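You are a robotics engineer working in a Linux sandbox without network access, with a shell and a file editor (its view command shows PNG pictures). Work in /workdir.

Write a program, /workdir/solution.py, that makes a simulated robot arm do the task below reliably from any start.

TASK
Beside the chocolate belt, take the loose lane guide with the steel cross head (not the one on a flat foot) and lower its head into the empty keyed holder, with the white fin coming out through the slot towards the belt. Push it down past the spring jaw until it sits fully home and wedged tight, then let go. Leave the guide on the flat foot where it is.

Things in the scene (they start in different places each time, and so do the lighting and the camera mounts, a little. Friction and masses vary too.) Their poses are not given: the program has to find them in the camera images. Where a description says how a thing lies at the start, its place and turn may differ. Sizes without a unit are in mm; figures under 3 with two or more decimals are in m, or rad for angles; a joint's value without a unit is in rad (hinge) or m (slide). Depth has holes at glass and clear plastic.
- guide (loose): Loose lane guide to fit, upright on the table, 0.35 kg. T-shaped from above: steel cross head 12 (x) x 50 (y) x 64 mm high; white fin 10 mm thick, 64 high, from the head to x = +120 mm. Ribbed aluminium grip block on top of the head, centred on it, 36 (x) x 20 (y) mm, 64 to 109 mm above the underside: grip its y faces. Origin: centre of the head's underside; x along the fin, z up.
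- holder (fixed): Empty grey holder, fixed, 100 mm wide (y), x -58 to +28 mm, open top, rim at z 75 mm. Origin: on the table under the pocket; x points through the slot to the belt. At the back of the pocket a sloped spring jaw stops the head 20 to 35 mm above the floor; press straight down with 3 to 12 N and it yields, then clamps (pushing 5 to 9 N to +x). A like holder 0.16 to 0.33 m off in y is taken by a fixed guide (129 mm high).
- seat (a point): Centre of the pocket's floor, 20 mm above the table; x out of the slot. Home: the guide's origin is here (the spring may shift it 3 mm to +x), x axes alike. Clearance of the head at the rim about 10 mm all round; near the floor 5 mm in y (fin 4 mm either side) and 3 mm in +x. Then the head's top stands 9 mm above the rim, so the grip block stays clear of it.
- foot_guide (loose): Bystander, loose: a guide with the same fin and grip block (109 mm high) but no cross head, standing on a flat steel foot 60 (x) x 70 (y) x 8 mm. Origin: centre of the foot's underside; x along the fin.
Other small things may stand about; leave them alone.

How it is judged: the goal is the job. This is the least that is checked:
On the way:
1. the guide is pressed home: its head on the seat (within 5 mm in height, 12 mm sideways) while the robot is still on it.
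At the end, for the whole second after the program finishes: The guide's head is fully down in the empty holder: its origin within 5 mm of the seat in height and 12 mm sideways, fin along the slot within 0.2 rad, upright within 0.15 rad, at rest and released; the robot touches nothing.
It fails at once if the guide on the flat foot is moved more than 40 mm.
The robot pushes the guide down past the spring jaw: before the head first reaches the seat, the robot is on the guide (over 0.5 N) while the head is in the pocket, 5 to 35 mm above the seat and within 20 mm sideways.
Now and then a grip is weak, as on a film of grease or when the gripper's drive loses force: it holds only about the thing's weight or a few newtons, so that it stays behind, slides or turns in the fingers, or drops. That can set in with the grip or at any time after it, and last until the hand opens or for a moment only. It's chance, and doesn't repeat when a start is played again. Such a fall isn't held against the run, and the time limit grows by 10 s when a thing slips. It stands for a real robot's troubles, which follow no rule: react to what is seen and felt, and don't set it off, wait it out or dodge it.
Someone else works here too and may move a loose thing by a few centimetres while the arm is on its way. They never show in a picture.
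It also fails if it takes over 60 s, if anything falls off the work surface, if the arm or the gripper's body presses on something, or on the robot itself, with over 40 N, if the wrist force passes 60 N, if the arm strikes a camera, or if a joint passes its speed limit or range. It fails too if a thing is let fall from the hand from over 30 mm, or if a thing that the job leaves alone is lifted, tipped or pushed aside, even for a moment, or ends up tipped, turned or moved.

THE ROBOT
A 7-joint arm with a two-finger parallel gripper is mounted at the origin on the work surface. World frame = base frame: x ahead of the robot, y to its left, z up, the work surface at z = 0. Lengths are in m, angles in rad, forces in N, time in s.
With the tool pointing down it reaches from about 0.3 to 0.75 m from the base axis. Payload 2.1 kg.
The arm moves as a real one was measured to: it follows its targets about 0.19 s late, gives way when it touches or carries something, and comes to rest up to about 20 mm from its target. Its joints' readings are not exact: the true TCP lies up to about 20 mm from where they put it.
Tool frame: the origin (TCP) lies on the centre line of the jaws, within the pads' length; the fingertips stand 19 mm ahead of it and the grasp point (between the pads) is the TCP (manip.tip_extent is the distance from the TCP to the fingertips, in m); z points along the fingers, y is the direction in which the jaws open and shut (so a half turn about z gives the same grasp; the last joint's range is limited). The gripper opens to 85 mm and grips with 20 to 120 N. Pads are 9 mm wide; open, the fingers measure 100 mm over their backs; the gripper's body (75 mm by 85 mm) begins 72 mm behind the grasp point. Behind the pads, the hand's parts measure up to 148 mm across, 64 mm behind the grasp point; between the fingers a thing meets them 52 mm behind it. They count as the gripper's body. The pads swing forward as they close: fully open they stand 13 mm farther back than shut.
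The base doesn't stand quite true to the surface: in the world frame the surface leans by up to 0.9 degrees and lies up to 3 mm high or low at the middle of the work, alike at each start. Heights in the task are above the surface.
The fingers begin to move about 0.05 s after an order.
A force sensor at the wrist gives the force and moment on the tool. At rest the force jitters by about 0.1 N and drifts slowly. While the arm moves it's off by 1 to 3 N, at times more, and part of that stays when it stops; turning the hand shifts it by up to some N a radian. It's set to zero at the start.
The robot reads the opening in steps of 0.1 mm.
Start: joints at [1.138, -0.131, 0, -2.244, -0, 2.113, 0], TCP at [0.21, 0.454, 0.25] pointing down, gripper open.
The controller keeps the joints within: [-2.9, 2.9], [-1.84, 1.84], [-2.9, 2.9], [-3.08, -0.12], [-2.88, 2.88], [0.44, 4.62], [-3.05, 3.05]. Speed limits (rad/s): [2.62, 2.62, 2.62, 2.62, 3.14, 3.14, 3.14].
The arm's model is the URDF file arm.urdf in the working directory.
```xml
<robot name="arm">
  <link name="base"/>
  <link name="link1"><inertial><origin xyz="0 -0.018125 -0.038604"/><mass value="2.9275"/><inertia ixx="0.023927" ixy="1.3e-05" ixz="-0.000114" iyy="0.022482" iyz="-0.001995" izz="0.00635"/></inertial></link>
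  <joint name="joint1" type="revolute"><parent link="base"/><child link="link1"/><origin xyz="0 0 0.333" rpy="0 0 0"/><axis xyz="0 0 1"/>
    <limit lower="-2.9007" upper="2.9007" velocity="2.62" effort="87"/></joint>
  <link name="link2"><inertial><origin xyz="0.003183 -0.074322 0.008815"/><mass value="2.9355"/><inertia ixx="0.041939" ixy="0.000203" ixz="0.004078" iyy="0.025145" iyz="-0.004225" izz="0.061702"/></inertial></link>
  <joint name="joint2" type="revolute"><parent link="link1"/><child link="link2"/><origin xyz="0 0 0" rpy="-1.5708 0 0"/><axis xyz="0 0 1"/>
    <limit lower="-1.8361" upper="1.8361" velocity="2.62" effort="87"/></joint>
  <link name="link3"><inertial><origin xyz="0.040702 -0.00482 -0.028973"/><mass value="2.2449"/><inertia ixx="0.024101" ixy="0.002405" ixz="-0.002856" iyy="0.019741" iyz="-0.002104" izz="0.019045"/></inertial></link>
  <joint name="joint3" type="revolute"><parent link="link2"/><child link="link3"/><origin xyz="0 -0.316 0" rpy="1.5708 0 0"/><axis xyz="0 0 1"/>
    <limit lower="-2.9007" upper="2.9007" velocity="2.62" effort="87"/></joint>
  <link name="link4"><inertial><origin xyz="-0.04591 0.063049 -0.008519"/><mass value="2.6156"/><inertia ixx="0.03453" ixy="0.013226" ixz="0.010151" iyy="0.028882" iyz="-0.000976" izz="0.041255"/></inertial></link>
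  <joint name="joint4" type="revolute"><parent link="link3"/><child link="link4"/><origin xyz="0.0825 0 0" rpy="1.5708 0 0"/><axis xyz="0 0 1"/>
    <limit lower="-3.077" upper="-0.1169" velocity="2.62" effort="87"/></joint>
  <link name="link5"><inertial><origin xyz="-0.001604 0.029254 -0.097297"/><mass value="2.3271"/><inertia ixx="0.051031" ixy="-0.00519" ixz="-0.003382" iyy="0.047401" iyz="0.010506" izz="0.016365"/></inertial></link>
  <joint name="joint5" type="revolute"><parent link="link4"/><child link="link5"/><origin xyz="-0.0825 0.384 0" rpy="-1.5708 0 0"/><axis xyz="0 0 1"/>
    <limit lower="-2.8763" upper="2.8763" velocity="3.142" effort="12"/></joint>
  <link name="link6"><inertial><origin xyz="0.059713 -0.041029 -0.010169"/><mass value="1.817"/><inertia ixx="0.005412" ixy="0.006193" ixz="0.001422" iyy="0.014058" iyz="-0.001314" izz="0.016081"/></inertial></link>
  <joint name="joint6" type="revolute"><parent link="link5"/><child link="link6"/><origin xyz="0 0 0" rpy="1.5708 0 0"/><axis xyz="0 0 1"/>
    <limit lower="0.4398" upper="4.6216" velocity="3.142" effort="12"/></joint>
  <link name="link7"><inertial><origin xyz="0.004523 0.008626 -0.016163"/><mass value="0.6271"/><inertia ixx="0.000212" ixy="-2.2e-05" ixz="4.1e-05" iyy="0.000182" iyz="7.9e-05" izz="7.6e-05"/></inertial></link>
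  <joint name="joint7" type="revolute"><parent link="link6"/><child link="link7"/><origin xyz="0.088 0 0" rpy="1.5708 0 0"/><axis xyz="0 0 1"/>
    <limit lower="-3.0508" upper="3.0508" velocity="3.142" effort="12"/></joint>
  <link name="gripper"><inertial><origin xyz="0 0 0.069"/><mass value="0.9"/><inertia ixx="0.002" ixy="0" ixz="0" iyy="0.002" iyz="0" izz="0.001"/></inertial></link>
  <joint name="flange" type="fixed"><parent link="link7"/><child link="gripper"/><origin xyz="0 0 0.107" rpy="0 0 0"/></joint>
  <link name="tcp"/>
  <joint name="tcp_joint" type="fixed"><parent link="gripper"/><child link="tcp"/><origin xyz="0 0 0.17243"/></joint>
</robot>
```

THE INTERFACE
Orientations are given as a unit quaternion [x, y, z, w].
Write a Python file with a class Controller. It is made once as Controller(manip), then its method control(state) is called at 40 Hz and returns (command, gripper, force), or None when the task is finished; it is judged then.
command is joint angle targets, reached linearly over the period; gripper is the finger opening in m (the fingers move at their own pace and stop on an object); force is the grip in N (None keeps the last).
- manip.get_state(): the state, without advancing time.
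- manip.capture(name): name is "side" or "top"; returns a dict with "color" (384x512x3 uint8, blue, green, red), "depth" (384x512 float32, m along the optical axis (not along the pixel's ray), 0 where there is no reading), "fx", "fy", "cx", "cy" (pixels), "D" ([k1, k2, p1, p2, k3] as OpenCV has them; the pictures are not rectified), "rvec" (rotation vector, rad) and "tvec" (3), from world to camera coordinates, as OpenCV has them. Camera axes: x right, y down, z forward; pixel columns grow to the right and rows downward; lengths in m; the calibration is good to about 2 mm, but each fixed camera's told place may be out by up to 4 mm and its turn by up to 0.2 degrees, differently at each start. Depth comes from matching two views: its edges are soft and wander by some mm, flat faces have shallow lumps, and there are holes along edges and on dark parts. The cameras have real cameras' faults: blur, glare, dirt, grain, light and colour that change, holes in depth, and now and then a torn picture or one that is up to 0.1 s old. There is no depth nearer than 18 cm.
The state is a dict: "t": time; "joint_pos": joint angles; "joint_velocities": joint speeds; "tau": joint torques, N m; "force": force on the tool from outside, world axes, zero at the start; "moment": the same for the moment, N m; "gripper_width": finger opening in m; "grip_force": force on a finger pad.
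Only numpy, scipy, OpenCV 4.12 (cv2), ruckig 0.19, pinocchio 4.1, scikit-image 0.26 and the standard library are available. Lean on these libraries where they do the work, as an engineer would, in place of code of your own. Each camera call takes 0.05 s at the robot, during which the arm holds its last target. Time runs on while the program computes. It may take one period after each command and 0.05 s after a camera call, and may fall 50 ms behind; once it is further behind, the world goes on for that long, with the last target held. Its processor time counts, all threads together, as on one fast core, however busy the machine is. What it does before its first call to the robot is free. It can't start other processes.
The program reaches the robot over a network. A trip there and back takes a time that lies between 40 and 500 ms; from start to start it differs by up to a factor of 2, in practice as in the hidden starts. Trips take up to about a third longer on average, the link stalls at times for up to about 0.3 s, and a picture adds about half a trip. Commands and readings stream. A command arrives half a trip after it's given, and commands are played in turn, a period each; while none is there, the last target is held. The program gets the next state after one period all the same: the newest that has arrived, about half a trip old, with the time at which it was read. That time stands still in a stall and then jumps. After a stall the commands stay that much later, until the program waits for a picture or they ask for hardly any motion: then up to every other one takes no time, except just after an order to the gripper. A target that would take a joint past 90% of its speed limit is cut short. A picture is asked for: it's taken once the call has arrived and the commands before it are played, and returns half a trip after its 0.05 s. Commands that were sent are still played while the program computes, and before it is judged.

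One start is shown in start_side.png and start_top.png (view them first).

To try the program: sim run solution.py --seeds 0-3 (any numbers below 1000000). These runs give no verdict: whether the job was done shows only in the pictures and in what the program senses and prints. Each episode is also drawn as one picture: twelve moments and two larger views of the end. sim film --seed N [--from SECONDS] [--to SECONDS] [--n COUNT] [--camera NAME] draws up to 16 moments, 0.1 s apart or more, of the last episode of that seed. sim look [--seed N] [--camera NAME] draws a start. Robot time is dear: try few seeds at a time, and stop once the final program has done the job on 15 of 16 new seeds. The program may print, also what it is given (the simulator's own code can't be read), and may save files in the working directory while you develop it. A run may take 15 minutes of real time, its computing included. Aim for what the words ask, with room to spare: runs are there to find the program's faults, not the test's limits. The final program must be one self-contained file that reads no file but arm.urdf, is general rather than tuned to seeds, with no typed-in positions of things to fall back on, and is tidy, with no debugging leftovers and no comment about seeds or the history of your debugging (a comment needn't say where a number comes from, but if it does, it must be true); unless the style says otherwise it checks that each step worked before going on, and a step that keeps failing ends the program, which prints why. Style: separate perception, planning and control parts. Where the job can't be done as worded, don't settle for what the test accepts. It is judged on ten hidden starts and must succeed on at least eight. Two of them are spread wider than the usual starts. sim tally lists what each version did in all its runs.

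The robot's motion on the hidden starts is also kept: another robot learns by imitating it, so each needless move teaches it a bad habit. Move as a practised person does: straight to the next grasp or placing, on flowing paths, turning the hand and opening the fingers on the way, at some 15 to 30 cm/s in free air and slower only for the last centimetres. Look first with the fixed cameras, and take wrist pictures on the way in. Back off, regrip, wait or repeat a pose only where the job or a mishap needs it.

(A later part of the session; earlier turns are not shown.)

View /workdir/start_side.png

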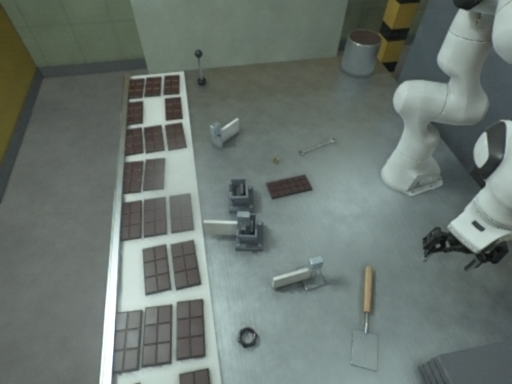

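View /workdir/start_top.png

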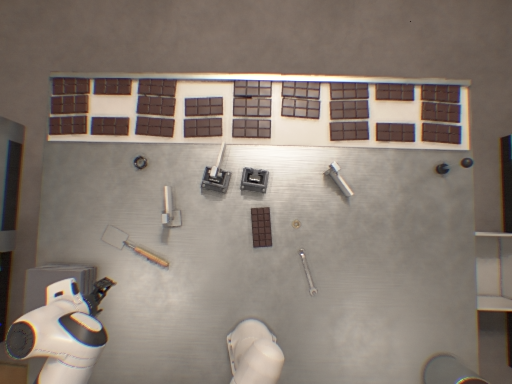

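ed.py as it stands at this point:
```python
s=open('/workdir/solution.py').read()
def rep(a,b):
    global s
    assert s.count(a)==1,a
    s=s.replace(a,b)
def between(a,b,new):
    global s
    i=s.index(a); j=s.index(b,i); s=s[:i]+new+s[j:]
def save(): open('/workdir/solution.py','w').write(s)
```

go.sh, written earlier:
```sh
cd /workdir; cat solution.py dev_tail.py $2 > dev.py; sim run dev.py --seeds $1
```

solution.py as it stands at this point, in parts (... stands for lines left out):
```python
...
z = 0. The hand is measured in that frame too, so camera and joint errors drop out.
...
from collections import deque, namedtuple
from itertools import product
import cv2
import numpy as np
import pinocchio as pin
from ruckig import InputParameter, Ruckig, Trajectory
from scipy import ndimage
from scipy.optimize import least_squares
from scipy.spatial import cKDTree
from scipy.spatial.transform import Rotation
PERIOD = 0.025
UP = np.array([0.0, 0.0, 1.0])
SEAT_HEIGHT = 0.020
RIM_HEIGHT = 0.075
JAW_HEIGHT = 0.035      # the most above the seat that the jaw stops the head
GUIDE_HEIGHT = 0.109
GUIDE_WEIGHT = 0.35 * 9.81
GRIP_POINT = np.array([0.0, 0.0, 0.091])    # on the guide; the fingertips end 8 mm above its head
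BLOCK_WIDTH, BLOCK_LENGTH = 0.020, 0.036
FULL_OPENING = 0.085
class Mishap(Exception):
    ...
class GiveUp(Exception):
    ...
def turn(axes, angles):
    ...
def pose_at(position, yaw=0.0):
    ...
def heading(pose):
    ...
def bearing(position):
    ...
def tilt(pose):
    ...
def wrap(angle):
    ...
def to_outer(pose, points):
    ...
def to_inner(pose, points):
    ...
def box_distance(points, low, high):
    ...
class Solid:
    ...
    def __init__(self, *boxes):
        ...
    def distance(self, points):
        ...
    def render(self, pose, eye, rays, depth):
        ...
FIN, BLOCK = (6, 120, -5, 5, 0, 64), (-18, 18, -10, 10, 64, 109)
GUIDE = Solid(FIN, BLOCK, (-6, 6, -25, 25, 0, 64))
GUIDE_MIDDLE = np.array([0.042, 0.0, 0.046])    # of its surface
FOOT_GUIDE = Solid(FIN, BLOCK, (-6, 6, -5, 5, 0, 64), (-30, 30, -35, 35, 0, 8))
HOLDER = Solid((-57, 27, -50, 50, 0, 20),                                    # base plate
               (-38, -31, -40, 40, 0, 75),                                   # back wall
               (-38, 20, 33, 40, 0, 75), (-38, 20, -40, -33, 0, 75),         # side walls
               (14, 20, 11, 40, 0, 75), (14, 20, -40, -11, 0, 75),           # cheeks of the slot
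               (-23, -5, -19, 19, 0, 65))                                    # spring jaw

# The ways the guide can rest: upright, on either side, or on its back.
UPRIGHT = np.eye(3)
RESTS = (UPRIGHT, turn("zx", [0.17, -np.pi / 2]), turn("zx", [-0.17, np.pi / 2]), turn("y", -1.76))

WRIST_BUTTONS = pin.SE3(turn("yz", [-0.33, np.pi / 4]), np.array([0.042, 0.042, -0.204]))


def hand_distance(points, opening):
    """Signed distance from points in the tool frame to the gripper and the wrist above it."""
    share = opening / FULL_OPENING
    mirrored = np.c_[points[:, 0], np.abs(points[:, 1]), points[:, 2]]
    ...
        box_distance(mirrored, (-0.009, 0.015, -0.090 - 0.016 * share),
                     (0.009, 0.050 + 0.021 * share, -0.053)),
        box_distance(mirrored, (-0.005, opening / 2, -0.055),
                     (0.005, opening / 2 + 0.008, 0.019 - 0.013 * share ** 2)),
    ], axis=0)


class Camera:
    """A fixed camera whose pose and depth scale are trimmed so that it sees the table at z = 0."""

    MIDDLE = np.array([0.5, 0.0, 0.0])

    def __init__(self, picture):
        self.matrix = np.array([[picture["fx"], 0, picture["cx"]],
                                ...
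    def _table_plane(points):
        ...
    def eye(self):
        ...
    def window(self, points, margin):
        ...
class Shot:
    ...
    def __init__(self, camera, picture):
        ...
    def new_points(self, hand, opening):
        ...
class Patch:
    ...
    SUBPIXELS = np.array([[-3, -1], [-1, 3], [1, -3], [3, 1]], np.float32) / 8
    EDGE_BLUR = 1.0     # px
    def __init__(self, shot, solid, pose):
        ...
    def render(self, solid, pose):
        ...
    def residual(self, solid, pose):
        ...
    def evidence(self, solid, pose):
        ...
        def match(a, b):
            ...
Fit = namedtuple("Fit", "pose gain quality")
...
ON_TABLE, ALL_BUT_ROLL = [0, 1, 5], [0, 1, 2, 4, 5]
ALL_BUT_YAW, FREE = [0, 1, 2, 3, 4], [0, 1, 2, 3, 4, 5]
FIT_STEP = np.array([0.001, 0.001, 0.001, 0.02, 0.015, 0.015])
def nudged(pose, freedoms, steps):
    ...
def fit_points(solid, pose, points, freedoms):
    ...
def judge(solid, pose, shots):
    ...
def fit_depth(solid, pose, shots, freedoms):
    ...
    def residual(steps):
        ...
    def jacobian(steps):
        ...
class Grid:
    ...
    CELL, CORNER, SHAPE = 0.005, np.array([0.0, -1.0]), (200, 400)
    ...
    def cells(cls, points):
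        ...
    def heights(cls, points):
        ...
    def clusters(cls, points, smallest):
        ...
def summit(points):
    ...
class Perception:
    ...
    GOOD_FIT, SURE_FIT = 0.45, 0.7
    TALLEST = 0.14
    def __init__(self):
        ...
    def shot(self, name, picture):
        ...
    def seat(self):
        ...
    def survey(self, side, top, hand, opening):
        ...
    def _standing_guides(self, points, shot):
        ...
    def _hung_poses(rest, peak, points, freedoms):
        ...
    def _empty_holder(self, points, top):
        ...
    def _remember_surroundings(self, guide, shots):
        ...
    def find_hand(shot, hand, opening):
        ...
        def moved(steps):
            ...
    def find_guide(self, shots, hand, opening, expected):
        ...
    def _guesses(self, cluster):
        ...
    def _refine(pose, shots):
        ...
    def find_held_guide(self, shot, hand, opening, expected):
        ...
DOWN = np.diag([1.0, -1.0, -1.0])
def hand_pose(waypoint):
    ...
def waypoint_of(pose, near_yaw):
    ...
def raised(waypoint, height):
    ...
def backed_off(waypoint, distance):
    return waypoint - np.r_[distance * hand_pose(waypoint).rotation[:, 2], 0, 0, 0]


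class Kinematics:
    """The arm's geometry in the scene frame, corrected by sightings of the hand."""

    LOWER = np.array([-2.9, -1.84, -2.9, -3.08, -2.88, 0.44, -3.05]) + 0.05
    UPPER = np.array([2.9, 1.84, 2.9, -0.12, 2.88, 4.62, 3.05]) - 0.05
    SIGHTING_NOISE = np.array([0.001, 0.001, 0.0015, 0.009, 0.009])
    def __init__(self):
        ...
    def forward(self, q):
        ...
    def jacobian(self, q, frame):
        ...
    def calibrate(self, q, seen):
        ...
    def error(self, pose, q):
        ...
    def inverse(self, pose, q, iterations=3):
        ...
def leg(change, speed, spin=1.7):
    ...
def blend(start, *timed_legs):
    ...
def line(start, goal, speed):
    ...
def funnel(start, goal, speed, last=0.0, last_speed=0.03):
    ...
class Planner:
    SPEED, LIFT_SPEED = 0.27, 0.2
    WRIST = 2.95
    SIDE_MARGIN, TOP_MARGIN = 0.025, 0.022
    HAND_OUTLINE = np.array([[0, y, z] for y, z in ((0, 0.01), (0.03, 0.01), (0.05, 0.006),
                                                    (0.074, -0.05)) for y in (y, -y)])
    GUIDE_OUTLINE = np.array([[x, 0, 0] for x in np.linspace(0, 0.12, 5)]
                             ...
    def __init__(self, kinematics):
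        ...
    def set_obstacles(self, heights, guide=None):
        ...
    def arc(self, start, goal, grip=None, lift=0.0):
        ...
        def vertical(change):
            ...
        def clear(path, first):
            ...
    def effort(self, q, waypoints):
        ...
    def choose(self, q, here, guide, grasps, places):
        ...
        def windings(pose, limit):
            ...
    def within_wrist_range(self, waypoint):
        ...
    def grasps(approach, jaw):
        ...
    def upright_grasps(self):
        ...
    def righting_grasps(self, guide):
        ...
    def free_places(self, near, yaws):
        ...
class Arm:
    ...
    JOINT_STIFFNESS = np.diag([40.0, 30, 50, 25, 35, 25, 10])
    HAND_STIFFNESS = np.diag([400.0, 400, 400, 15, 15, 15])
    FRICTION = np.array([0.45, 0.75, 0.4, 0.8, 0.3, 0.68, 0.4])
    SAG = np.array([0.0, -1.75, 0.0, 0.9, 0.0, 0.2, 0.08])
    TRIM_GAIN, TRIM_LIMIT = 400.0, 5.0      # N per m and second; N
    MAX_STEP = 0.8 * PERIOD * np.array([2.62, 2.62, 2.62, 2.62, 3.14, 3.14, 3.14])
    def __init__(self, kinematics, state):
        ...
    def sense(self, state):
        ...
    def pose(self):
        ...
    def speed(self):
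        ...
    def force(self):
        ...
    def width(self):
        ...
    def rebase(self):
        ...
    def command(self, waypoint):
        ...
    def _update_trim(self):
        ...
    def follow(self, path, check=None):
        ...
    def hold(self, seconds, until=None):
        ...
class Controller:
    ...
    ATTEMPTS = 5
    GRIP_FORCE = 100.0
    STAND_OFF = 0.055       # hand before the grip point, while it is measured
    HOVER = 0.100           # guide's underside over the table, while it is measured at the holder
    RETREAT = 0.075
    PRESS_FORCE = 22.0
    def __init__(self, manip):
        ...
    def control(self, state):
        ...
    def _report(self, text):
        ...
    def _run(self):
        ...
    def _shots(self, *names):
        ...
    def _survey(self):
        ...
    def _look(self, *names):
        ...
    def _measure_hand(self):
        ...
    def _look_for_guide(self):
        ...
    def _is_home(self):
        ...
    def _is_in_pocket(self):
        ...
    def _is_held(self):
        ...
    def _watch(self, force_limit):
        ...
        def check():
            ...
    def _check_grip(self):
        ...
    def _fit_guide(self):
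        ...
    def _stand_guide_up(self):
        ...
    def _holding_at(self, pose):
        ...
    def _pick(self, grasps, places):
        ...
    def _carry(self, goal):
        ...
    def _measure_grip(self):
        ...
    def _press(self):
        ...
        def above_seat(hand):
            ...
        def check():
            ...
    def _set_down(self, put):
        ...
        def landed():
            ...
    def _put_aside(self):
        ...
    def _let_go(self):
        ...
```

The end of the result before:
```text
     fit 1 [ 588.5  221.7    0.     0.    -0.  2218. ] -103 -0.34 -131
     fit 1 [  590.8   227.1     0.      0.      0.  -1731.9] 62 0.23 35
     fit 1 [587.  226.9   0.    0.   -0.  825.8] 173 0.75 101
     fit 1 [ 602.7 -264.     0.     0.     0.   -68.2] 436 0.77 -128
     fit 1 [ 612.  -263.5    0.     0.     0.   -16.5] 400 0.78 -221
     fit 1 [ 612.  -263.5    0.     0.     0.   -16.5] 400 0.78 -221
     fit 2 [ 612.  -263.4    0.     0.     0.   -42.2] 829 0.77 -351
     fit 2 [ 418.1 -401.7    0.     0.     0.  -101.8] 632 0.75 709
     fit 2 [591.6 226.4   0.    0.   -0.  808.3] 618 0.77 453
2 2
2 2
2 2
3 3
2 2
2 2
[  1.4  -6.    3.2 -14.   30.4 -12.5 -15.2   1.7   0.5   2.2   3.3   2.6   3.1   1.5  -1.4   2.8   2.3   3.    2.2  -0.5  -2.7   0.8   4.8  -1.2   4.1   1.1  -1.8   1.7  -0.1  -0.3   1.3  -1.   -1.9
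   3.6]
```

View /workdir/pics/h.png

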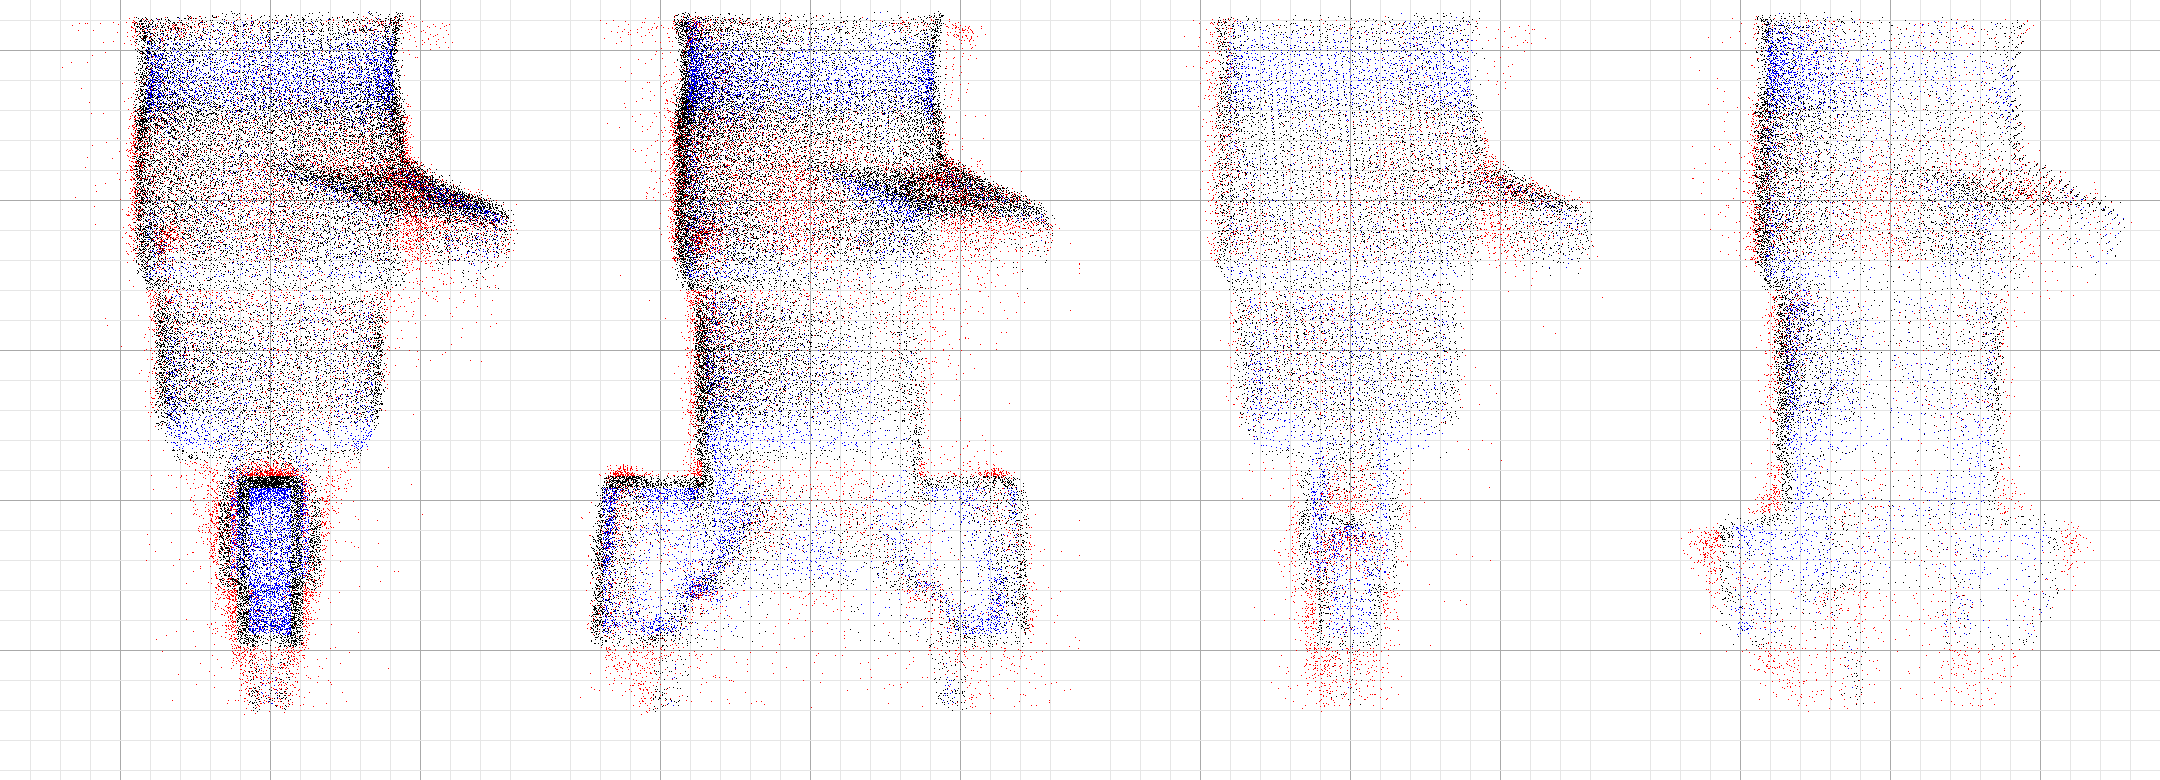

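```bash
cd /workdir; export OMP_NUM_THREADS=1 OPENBLAS_NUM_THREADS=1; cat > a7.py <<'E'
import pickle,numpy as np,solution as S
from solution import *
np.set_printoptions(precision=1,suppress=True,linewidth=200)
K=Kinematics(); data=pickle.load(open('hd.pkl','rb')); x=np.load('x.npy')
def hd(P,w,h):
    h=h/1e3; sh=(0.085-w)/0.065
    x,y,z=P.T; y=abs(y)
    rad=np.hypot(x,y)-np.interp(z,[-.26,-.24,-.205,-.18,-.168,-.125,-.11],h[:7])
    M=np.c_[x,y,z]; sl=h[7]+sh*h[8]
    Kn=np.c_[x,y+(z+.08)*sl*10,z]
    return np.min([np.maximum(rad,z+.11),
      box_distance(to_inner(WRIST_BUTTONS,P),(-.04,-h[9],h[10]),(h[11],h[9],.025)),
      box_distance(M,(-h[12],-1,-.13),(h[12],h[13],-.072)),
      box_distance(Kn,(-h[14],h[19],-h[15]+sh*h[16]),(h[14],h[17]-sh*h[18],-.053+sh*.016)),
      box_distance(M,(-.005,w/2,-.055),(.005,w/2+.008,.019-.013*(w/.085)**2))],0)
h=np.array([43,41,45,45,37.5,37,30, -7,40, 33,0,26, 15,34, 9,106,14,70,10,15.])
def locs(x,step=5):
    K.offsets=x[:7]; out=[]
    for e,L,q,w,P,_ in data:
        K.base=pose_at(x[7+3*e:10+3*e])*L; out.append(to_inner(K.forward(q),P[::step]))
    return out
n=len(x); h0=h.copy()
f=lambda p:np.concatenate([hd(Q,d[3],p[n:]*1e3) for Q,d in zip(locs(p[:n]),data)]+[p[:7]*.1,p[7:n]*.5,(p[n:]-h0/1e3)*.5])
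p=least_squares(f,np.r_[x,h/1e3],loss='cauchy',f_scale=.003,x_scale=.01,max_nfev=12).x; x=p[:n]; h=p[n:]*1e3; print(x*1e3,h,sep='\n')
for name,g,lo in (('old',lambda Q,w:hand_distance(Q,w),-.035),('new',lambda Q,w:hd(Q,w,h),-.035),('new-nofinger',lambda Q,w:hd(Q,w,h),-.055)):
  E=[]
  for Q,d in zip(locs(x,1),data):
    Q=Q[(Q[:,2]>-.255)&(Q[:,2]<lo)]
    T=lambda s:nudged(pin.SE3.Identity(),ALL_BUT_YAW,s)
    s=least_squares(lambda s:g(to_inner(T(s),Q),d[3]),np.zeros(5),loss='cauchy',f_scale=.004,x_scale=10).x
    R=K.forward(d[2]).rotation; E.append(np.r_[R@s[:3],(R@np.r_[s[3]*20,s[4]*15,0])[:2]])
  E=np.array(E); c=np.array([d[3]<.04 for d in data])
  print(name,'open',E[~c].mean(0),E[~c].std(0),'closed',E[c].mean(0),E[c].std(0))
E
python3 a7.py
```

```text
[  0.9  -4.4   3.6 -11.4  22.6 -17.7  -6.2   1.6   0.9   1.7   3.2   3.2   2.7   1.3  -0.8   2.3   2.1   3.4   2.2  -0.9  -2.    0.7   4.9  -1.    3.4   0.7  -1.3   2.3  -0.    0.1   0.7  -1.2  -1.4
   2.9]
[ 42.4  40.8  44.7  43.2  37.5  35.7  27.8  -7.8  58.8  33.5  -0.8  29.2  13.8  35.8   8.8 107.4  16.7  69.8   9.5  13.8]
old open [ 0.1  1.4  0.4  9.3 -1.5] [ 2.   1.9  1.2 10.3 11.5] closed [ 0.4  2.5  0.5 13.3 -2.2] [ 1.5  2.   1.6 12.1 11.5]
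new open [-0.6  0.6 -0.2  3.5  3.4] [ 2.1  1.6  1.5  9.4 12.4] closed [ 0.5  0.2  0.9  0.8 -2. ] [ 1.8  2.1  1.  11.4 12.6]
new-nofinger open [-0.7  0.5  0.2  2.9  3.6] [ 2.   1.7  1.6  9.9 12.2] closed [ 0.3  0.3  0.9  1.4 -0.9] [ 2.   2.2  1.1 11.4 13.5]
```

```bash
cd /workdir; export OMP_NUM_THREADS=1 OPENBLAS_NUM_THREADS=1; python3 - <<'E'
from ed import *
between("WRIST_BUTTONS =","class Camera",'''# The hand's shape in the tool frame, as measured with the side camera.
WRIST_PROFILE = np.array([[-260, -240, -205, -180, -168, -125, -110],       # z
                          [42.4, 40.8, 44.7, 43.2, 37.5, 35.7, 27.8]]) / 1000     # radius
WRIST_BUTTONS = pin.SE3(turn("yz", [-0.33, np.pi / 4]), np.array([0.042, 0.042, -0.204]))


def hand_distance(points, opening):
    """Signed distance from points in the tool frame to the gripper and the wrist above it."""
    shut = 1 - opening / FULL_OPENING
    x, y, z = points[:, 0], np.abs(points[:, 1]), points[:, 2]
    wrist = np.maximum(np.hypot(x, y) - np.interp(z, *WRIST_PROFILE), z - WRIST_PROFILE[0, -1])
    buttons = box_distance(to_inner(WRIST_BUTTONS, points),
                           (-0.040, -0.0335, -0.001), (0.029, 0.0335, 0.025))
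    palm = box_distance(np.c_[x, y, z], (-0.014, -0.036, -0.130), (0.014, 0.036, -0.072))
    knuckles = box_distance(np.c_[x, y + (z + 0.08) * (0.77 * shut - 0.08), z],
                            (-0.009, 0.014, -0.1074 + 0.022 * shut),
                            (0.009, 0.070 - 0.0125 * shut, -0.053 + 0.021 * shut))
    fingers = box_distance(np.c_[x, y - opening / 2, z],
                           (-0.005, 0, -0.055), (0.005, 0.008, 0.019 - 0.013 * (1 - shut) ** 2))
    return np.min([wrist, buttons, palm, knuckles, fingers], axis=0)


''')
rep("[0.001, 0.001, 0.0015, 0.009, 0.009]","[0.001, 0.001, 0.0015, 0.012, 0.012]")
save()
E
cat > inj.py <<'E'

_C2=Controller
class Controller(_C2):
    done=False
    def _carry(s,goal):
        if s.done: return (yield from super()._carry(goal))
        s.done=True; a=s.arm; mode=MODE
        if mode in('side+','side-','back'):
            s.planner.set_obstacles(s.perception.heights)
            pl=s.planner.free_places(s.guide.translation,[heading(s.guide)])[0]
            R={'side+':turn('x',1.0),'side-':turn('x',-1.0),'back':turn('y',-1.1)}[mode]
            g=pl*pin.SE3(R,np.array([0,0,.04])); w=s._holding_at(g)
            yield from super()._carry(raised(w,.03)); yield from a.follow(line(a.waypoint,w,.1)); a.opening=.085
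            yield from a.hold(1.0); a.push=0; yield from a.follow(line(a.waypoint,raised(w,.1),.2))
            yield from a.follow(line(a.waypoint,np.r_[a.waypoint[:2],.2,a.waypoint[3],0,0],.2)); a.opening=0; yield from a.hold(1.0)
            s._check_grip()
        n=0
        for c in super()._carry(goal):
            n+=1; far=np.linalg.norm(a.waypoint[:2]-goal[:2])
            if not hasattr(s,'t0') and far<mode: s.t0=n
            yield (c[0],.03,c[2]) if hasattr(s,'t0') and n<s.t0+8 else c
        if n<s.t0+8:
            for _ in range(8): yield a.command(a.waypoint)[0],.03,None
            yield from a.hold(.6)
E
run(){ (echo "MODE=$2"; cat inj.py) > inj_m.py; echo "== $2"; sh go.sh $1 inj_m.py | grep -v 'find_hand\|survey'; }; run 4-5 0.15; run 6-7 0.001; run 14,16 "'side+'"
```

```text
== 0.15
seed 4: ran (32.52 s, 0.72 s of it while the program computed)
  peaks (forces smoothed over 0.04 s; joint_speed as a share of its limit): {'wrist_N': 18.61, 'joint_speed': 0.83}
  printed:
    [  4.6 s] find_guide rel [-0.7 -1.1 -0.   0.  -0.  19.5] q[79] cpu0.01
    [  6.3 s] gripped [ 0.   0.7 -1.1  2.  -1.4 -2.9] w17.6 F[ 0.1  1.2 -0. ] q7 -0.61
    [  9.2 s] the guide slipped out of the fingers
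    [ 10.0 s] find_guide rel [   63.3   430.9     5.3   -49.7 -1388.5  -113.8] q[0, 0, 26, 25, 85, 85] cpu0.17
    [ 10.0 s] the guide has fallen over: standing it up
    [ 14.8 s] gripped [-2.4  1.8  1.1  0.7 10.8 -2. ] w17.9 F[0.4 0.5 2.4] q7 -0.38
    [ 20.6 s] find_guide rel [ 5.1  6.5 -0.   0.   0.  -8. ] q[79, 80, 80, 80, 79, 79] cpu0.15
    [ 22.6 s] find_guide rel [-0.3 -1.1  0.   0.  -0.  17.7] q[83] cpu0.00
    [ 24.1 s] gripped [-0.4 -0.6 -3.  -0.6  1.9 -4.3] w19.3 F[0.2 0.1 4.9] q7 -1.22
    [ 26.3 s] find_held_guide rel [ -5.3  -3.6  -1.5  -0.   44.2 -13.2] q[78] cpu0.04
    [ 29.4 s] press end [ 2.7 -2.  -1.6 -2.5 -1.5  3.6] F[-1.  -1.8 15.1]
    [ 31.1 s] find_guide rel [ 0.1 -2.5  2.   0.3 16.3 33.4] q[88] cpu0.01
    [ 31.1 s] done: the guide sits home in the holder
    log 18
seed 5: stopped at 11.72 s: the arm or the gripper's body pressed on something with over 40 N (gripper body on holder_c6) (11.72 s, 0.45 s of it while the program computed)
  peaks (forces smoothed over 0.04 s; joint_speed as a share of its limit): {'wrist_N': 20.03, 'joint_speed': 0.43}
  printed:
    [  3.2 s] find_guide rel [-0.8 -0.8 -0.   0.  -0.  30.3] q[85] cpu0.01
    [  4.9 s] gripped [-0.5 -0.5 -1.8  4.3  3.8 -5.4] w17.9 F[ 0.9 -0.1 -0.3] q7 0.59
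    [  7.1 s] the guide slipped out of the fingers
    [  8.0 s] find_guide rel [  39.1 -272.4   31.5 1599.   167.9   39.6] q[-92, -92, 78, 78, 77, 78] cpu0.18
    [  8.0 s] the guide has fallen over: standing it up
seed 4 drawn, picture: /workdir/pics/film_35_4.png
seed 5 drawn, picture: /workdir/pics/film_35_5.png
2 run
== 0.001
seed 6: ran (20.93 s, 0.32 s of it while the program computed)
  peaks (forces smoothed over 0.04 s; joint_speed as a share of its limit): {'wrist_N': 22.24, 'joint_speed': 0.3}
  printed:
    [  4.6 s] find_guide rel [ 0.8 -1.9  0.   0.  -0.   6.7] q[83] cpu0.01
    [  6.3 s] gripped [-1.1  0.1 -0.5  2.   1.3 -3. ] w18.6 F[ 0.1 -2.   0.8] q7 1.06
    [  7.3 s] the guide slipped out of the fingers
    [  8.1 s] find_guide rel [ -0.3  -2.3   0.    0.    0.  -44.7] q[81] cpu0.01
    [  9.6 s] find_guide rel [ 0.9 -1.6  0.   0.  -0.  36.1] q[77] cpu0.01
    [ 11.2 s] gripped [-0.3  1.7 -2.   4.5 -0.3 -5.4] w18.6 F[ 0.3 -2.2  3.2] q7 1.07
    [ 14.4 s] find_held_guide rel [-2.4 -1.6  4.4  0.2 48.4  8.1] q[86] cpu0.04
    [ 17.6 s] press end [  2.5  -1.    3.2   4.4  -3.4 -14.3] F[-2.8 -1.9 16.2]
    [ 19.6 s] find_guide rel [  1.3  -1.1   1.   -0.2  14.5 -25.9] q[90] cpu0.02
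    [ 19.6 s] done: the guide sits home in the holder
    log 20
seed 7: ran (17.06 s, 0.45 s of it while the program computed)
  peaks (forces smoothed over 0.04 s; joint_speed as a share of its limit): {'wrist_N': 21.88, 'joint_speed': 0.24}
  printed:
    [  2.8 s] find_guide rel [ 0.1  0.1  0.   0.  -0.   0.8] q[85] cpu0.01
    [  4.4 s] gripped [-0.6  1.  -2.   6.5 -0.1  4.2] w19.3 F[-0.8 -1.4  4.6] q7 -0.14
    [  8.2 s] the guide slipped out of the fingers
    [  9.0 s] find_guide rel [-265.9 -383.5   20.4   -0.6   32.3 -866.2] q[-95, -95, 84, 81, 81, 81] cpu0.19
    [ 10.6 s] find_guide rel [-0.2 -0.2 -0.8  0.6 -9.4 -3. ] q[81] cpu0.01
    [ 12.2 s] gripped [-0.9  1.2  0.6  4.5  1.6  0.4] w19.3 F[-0.1  0.4  0.8] q7 -0.06
    [ 13.8 s] press end [ 2.5 -2.6 -0.9  3.2  2.3 -9.6] F[ 0.  -1.9 19.9]
    [ 15.7 s] find_guide rel [ -0.3  -4.1   0.4  -0.2  19.5 -18.8] q[84] cpu0.02
    [ 15.7 s] done: the guide sits home in the holder
    log 19
seed 6 drawn, picture: /workdir/pics/film_37_6.png
seed 7 drawn, picture: /workdir/pics/film_37_7.png
2 run
== 'side+'
seed 14: ran (36.03 s, 0.53 s of it while the program computed)
  peaks (forces smoothed over 0.04 s; joint_speed as a share of its limit): {'wrist_N': 18.64, 'joint_speed': 0.81}
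  printed:
    [  3.5 s] find_guide rel [ 0.3 -0.5  0.   0.  -0.  13.3] q[91] cpu0.01
    [  5.2 s] gripped [-0.7  1.2 -0.9 -1.7  5.  -3.6] w17.9 F[ 1.1 -0.   2.6] q7 2.63
    [ 11.7 s] the guide slipped out of the fingers
    [ 12.5 s] find_guide rel [   30.6    10.8     7.1   -15.5 -1399.2  1391.6] q[-14, -11, 88, 88] cpu0.15
    [ 12.5 s] the guide has fallen over: standing it up
    [ 16.3 s] gripped [ 1.1  2.3 -2.2 -1.4  4.4 -5.4] w17.9 F[-0.1  0.1 -0.1] q7 2.30
    [ 22.9 s] find_guide rel [  0.1   6.1  -0.    0.    0.  -31.2] q[83] cpu0.02
    [ 24.8 s] find_guide rel [  0.7   0.4   0.    0.    0.  -14.1] q[86] cpu0.01
    [ 26.3 s] gripped [-0.4  3.2 -1.6  7.4  2.5 -0. ] w17.9 F[-1.4  0.7  4.4] q7 2.22
    [ 29.8 s] find_held_guide rel [-4.6  3.   4.  -0.1 38.1 -3.1] q[80] cpu0.03
    [ 32.8 s] press end [ 4.4  1.2  2.2 -1.7 -9.  -1.4] F[-3.1  1.5 14.8]
    [ 34.6 s] find_guide rel [  2.1  -0.3  -1.6   0.  -15.7  -1.9] q[78] cpu0.02
    [ 34.6 s] done: the guide sits home in the holder
    log 21
seed 16: stopped at 7.03 s: the arm or the gripper's body pressed on something with over 40 N (gripper body on taken_holder_c16) (7.03 s, 0.43 s of it while the program computed)
  peaks (forces smoothed over 0.04 s; joint_speed as a share of its limit): {'wrist_N': 47.43, 'joint_speed': 0.73}; upsets: ['guide was moved 20 mm at 2.3 s']
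  printed:
    [  3.5 s] find_guide rel [ 10.7 -15.8   0.    0.    0.   -5. ] q[87, 88, 88, 88, 88, 88] cpu0.18
    [  5.6 s] gripped [ 0.3  0.7 -1.9  3.6 -2.3 -2.6] w19.3 F[-1.1 -1.2  4.8] q7 -0.44
seed 14 drawn, picture: /workdir/pics/film_39_14.png
seed 16 drawn, picture: /workdir/pics/film_39_16.png
2 run
```

View /workdir/pics/film_35_5.png

View /workdir/pics/film_35_4.png

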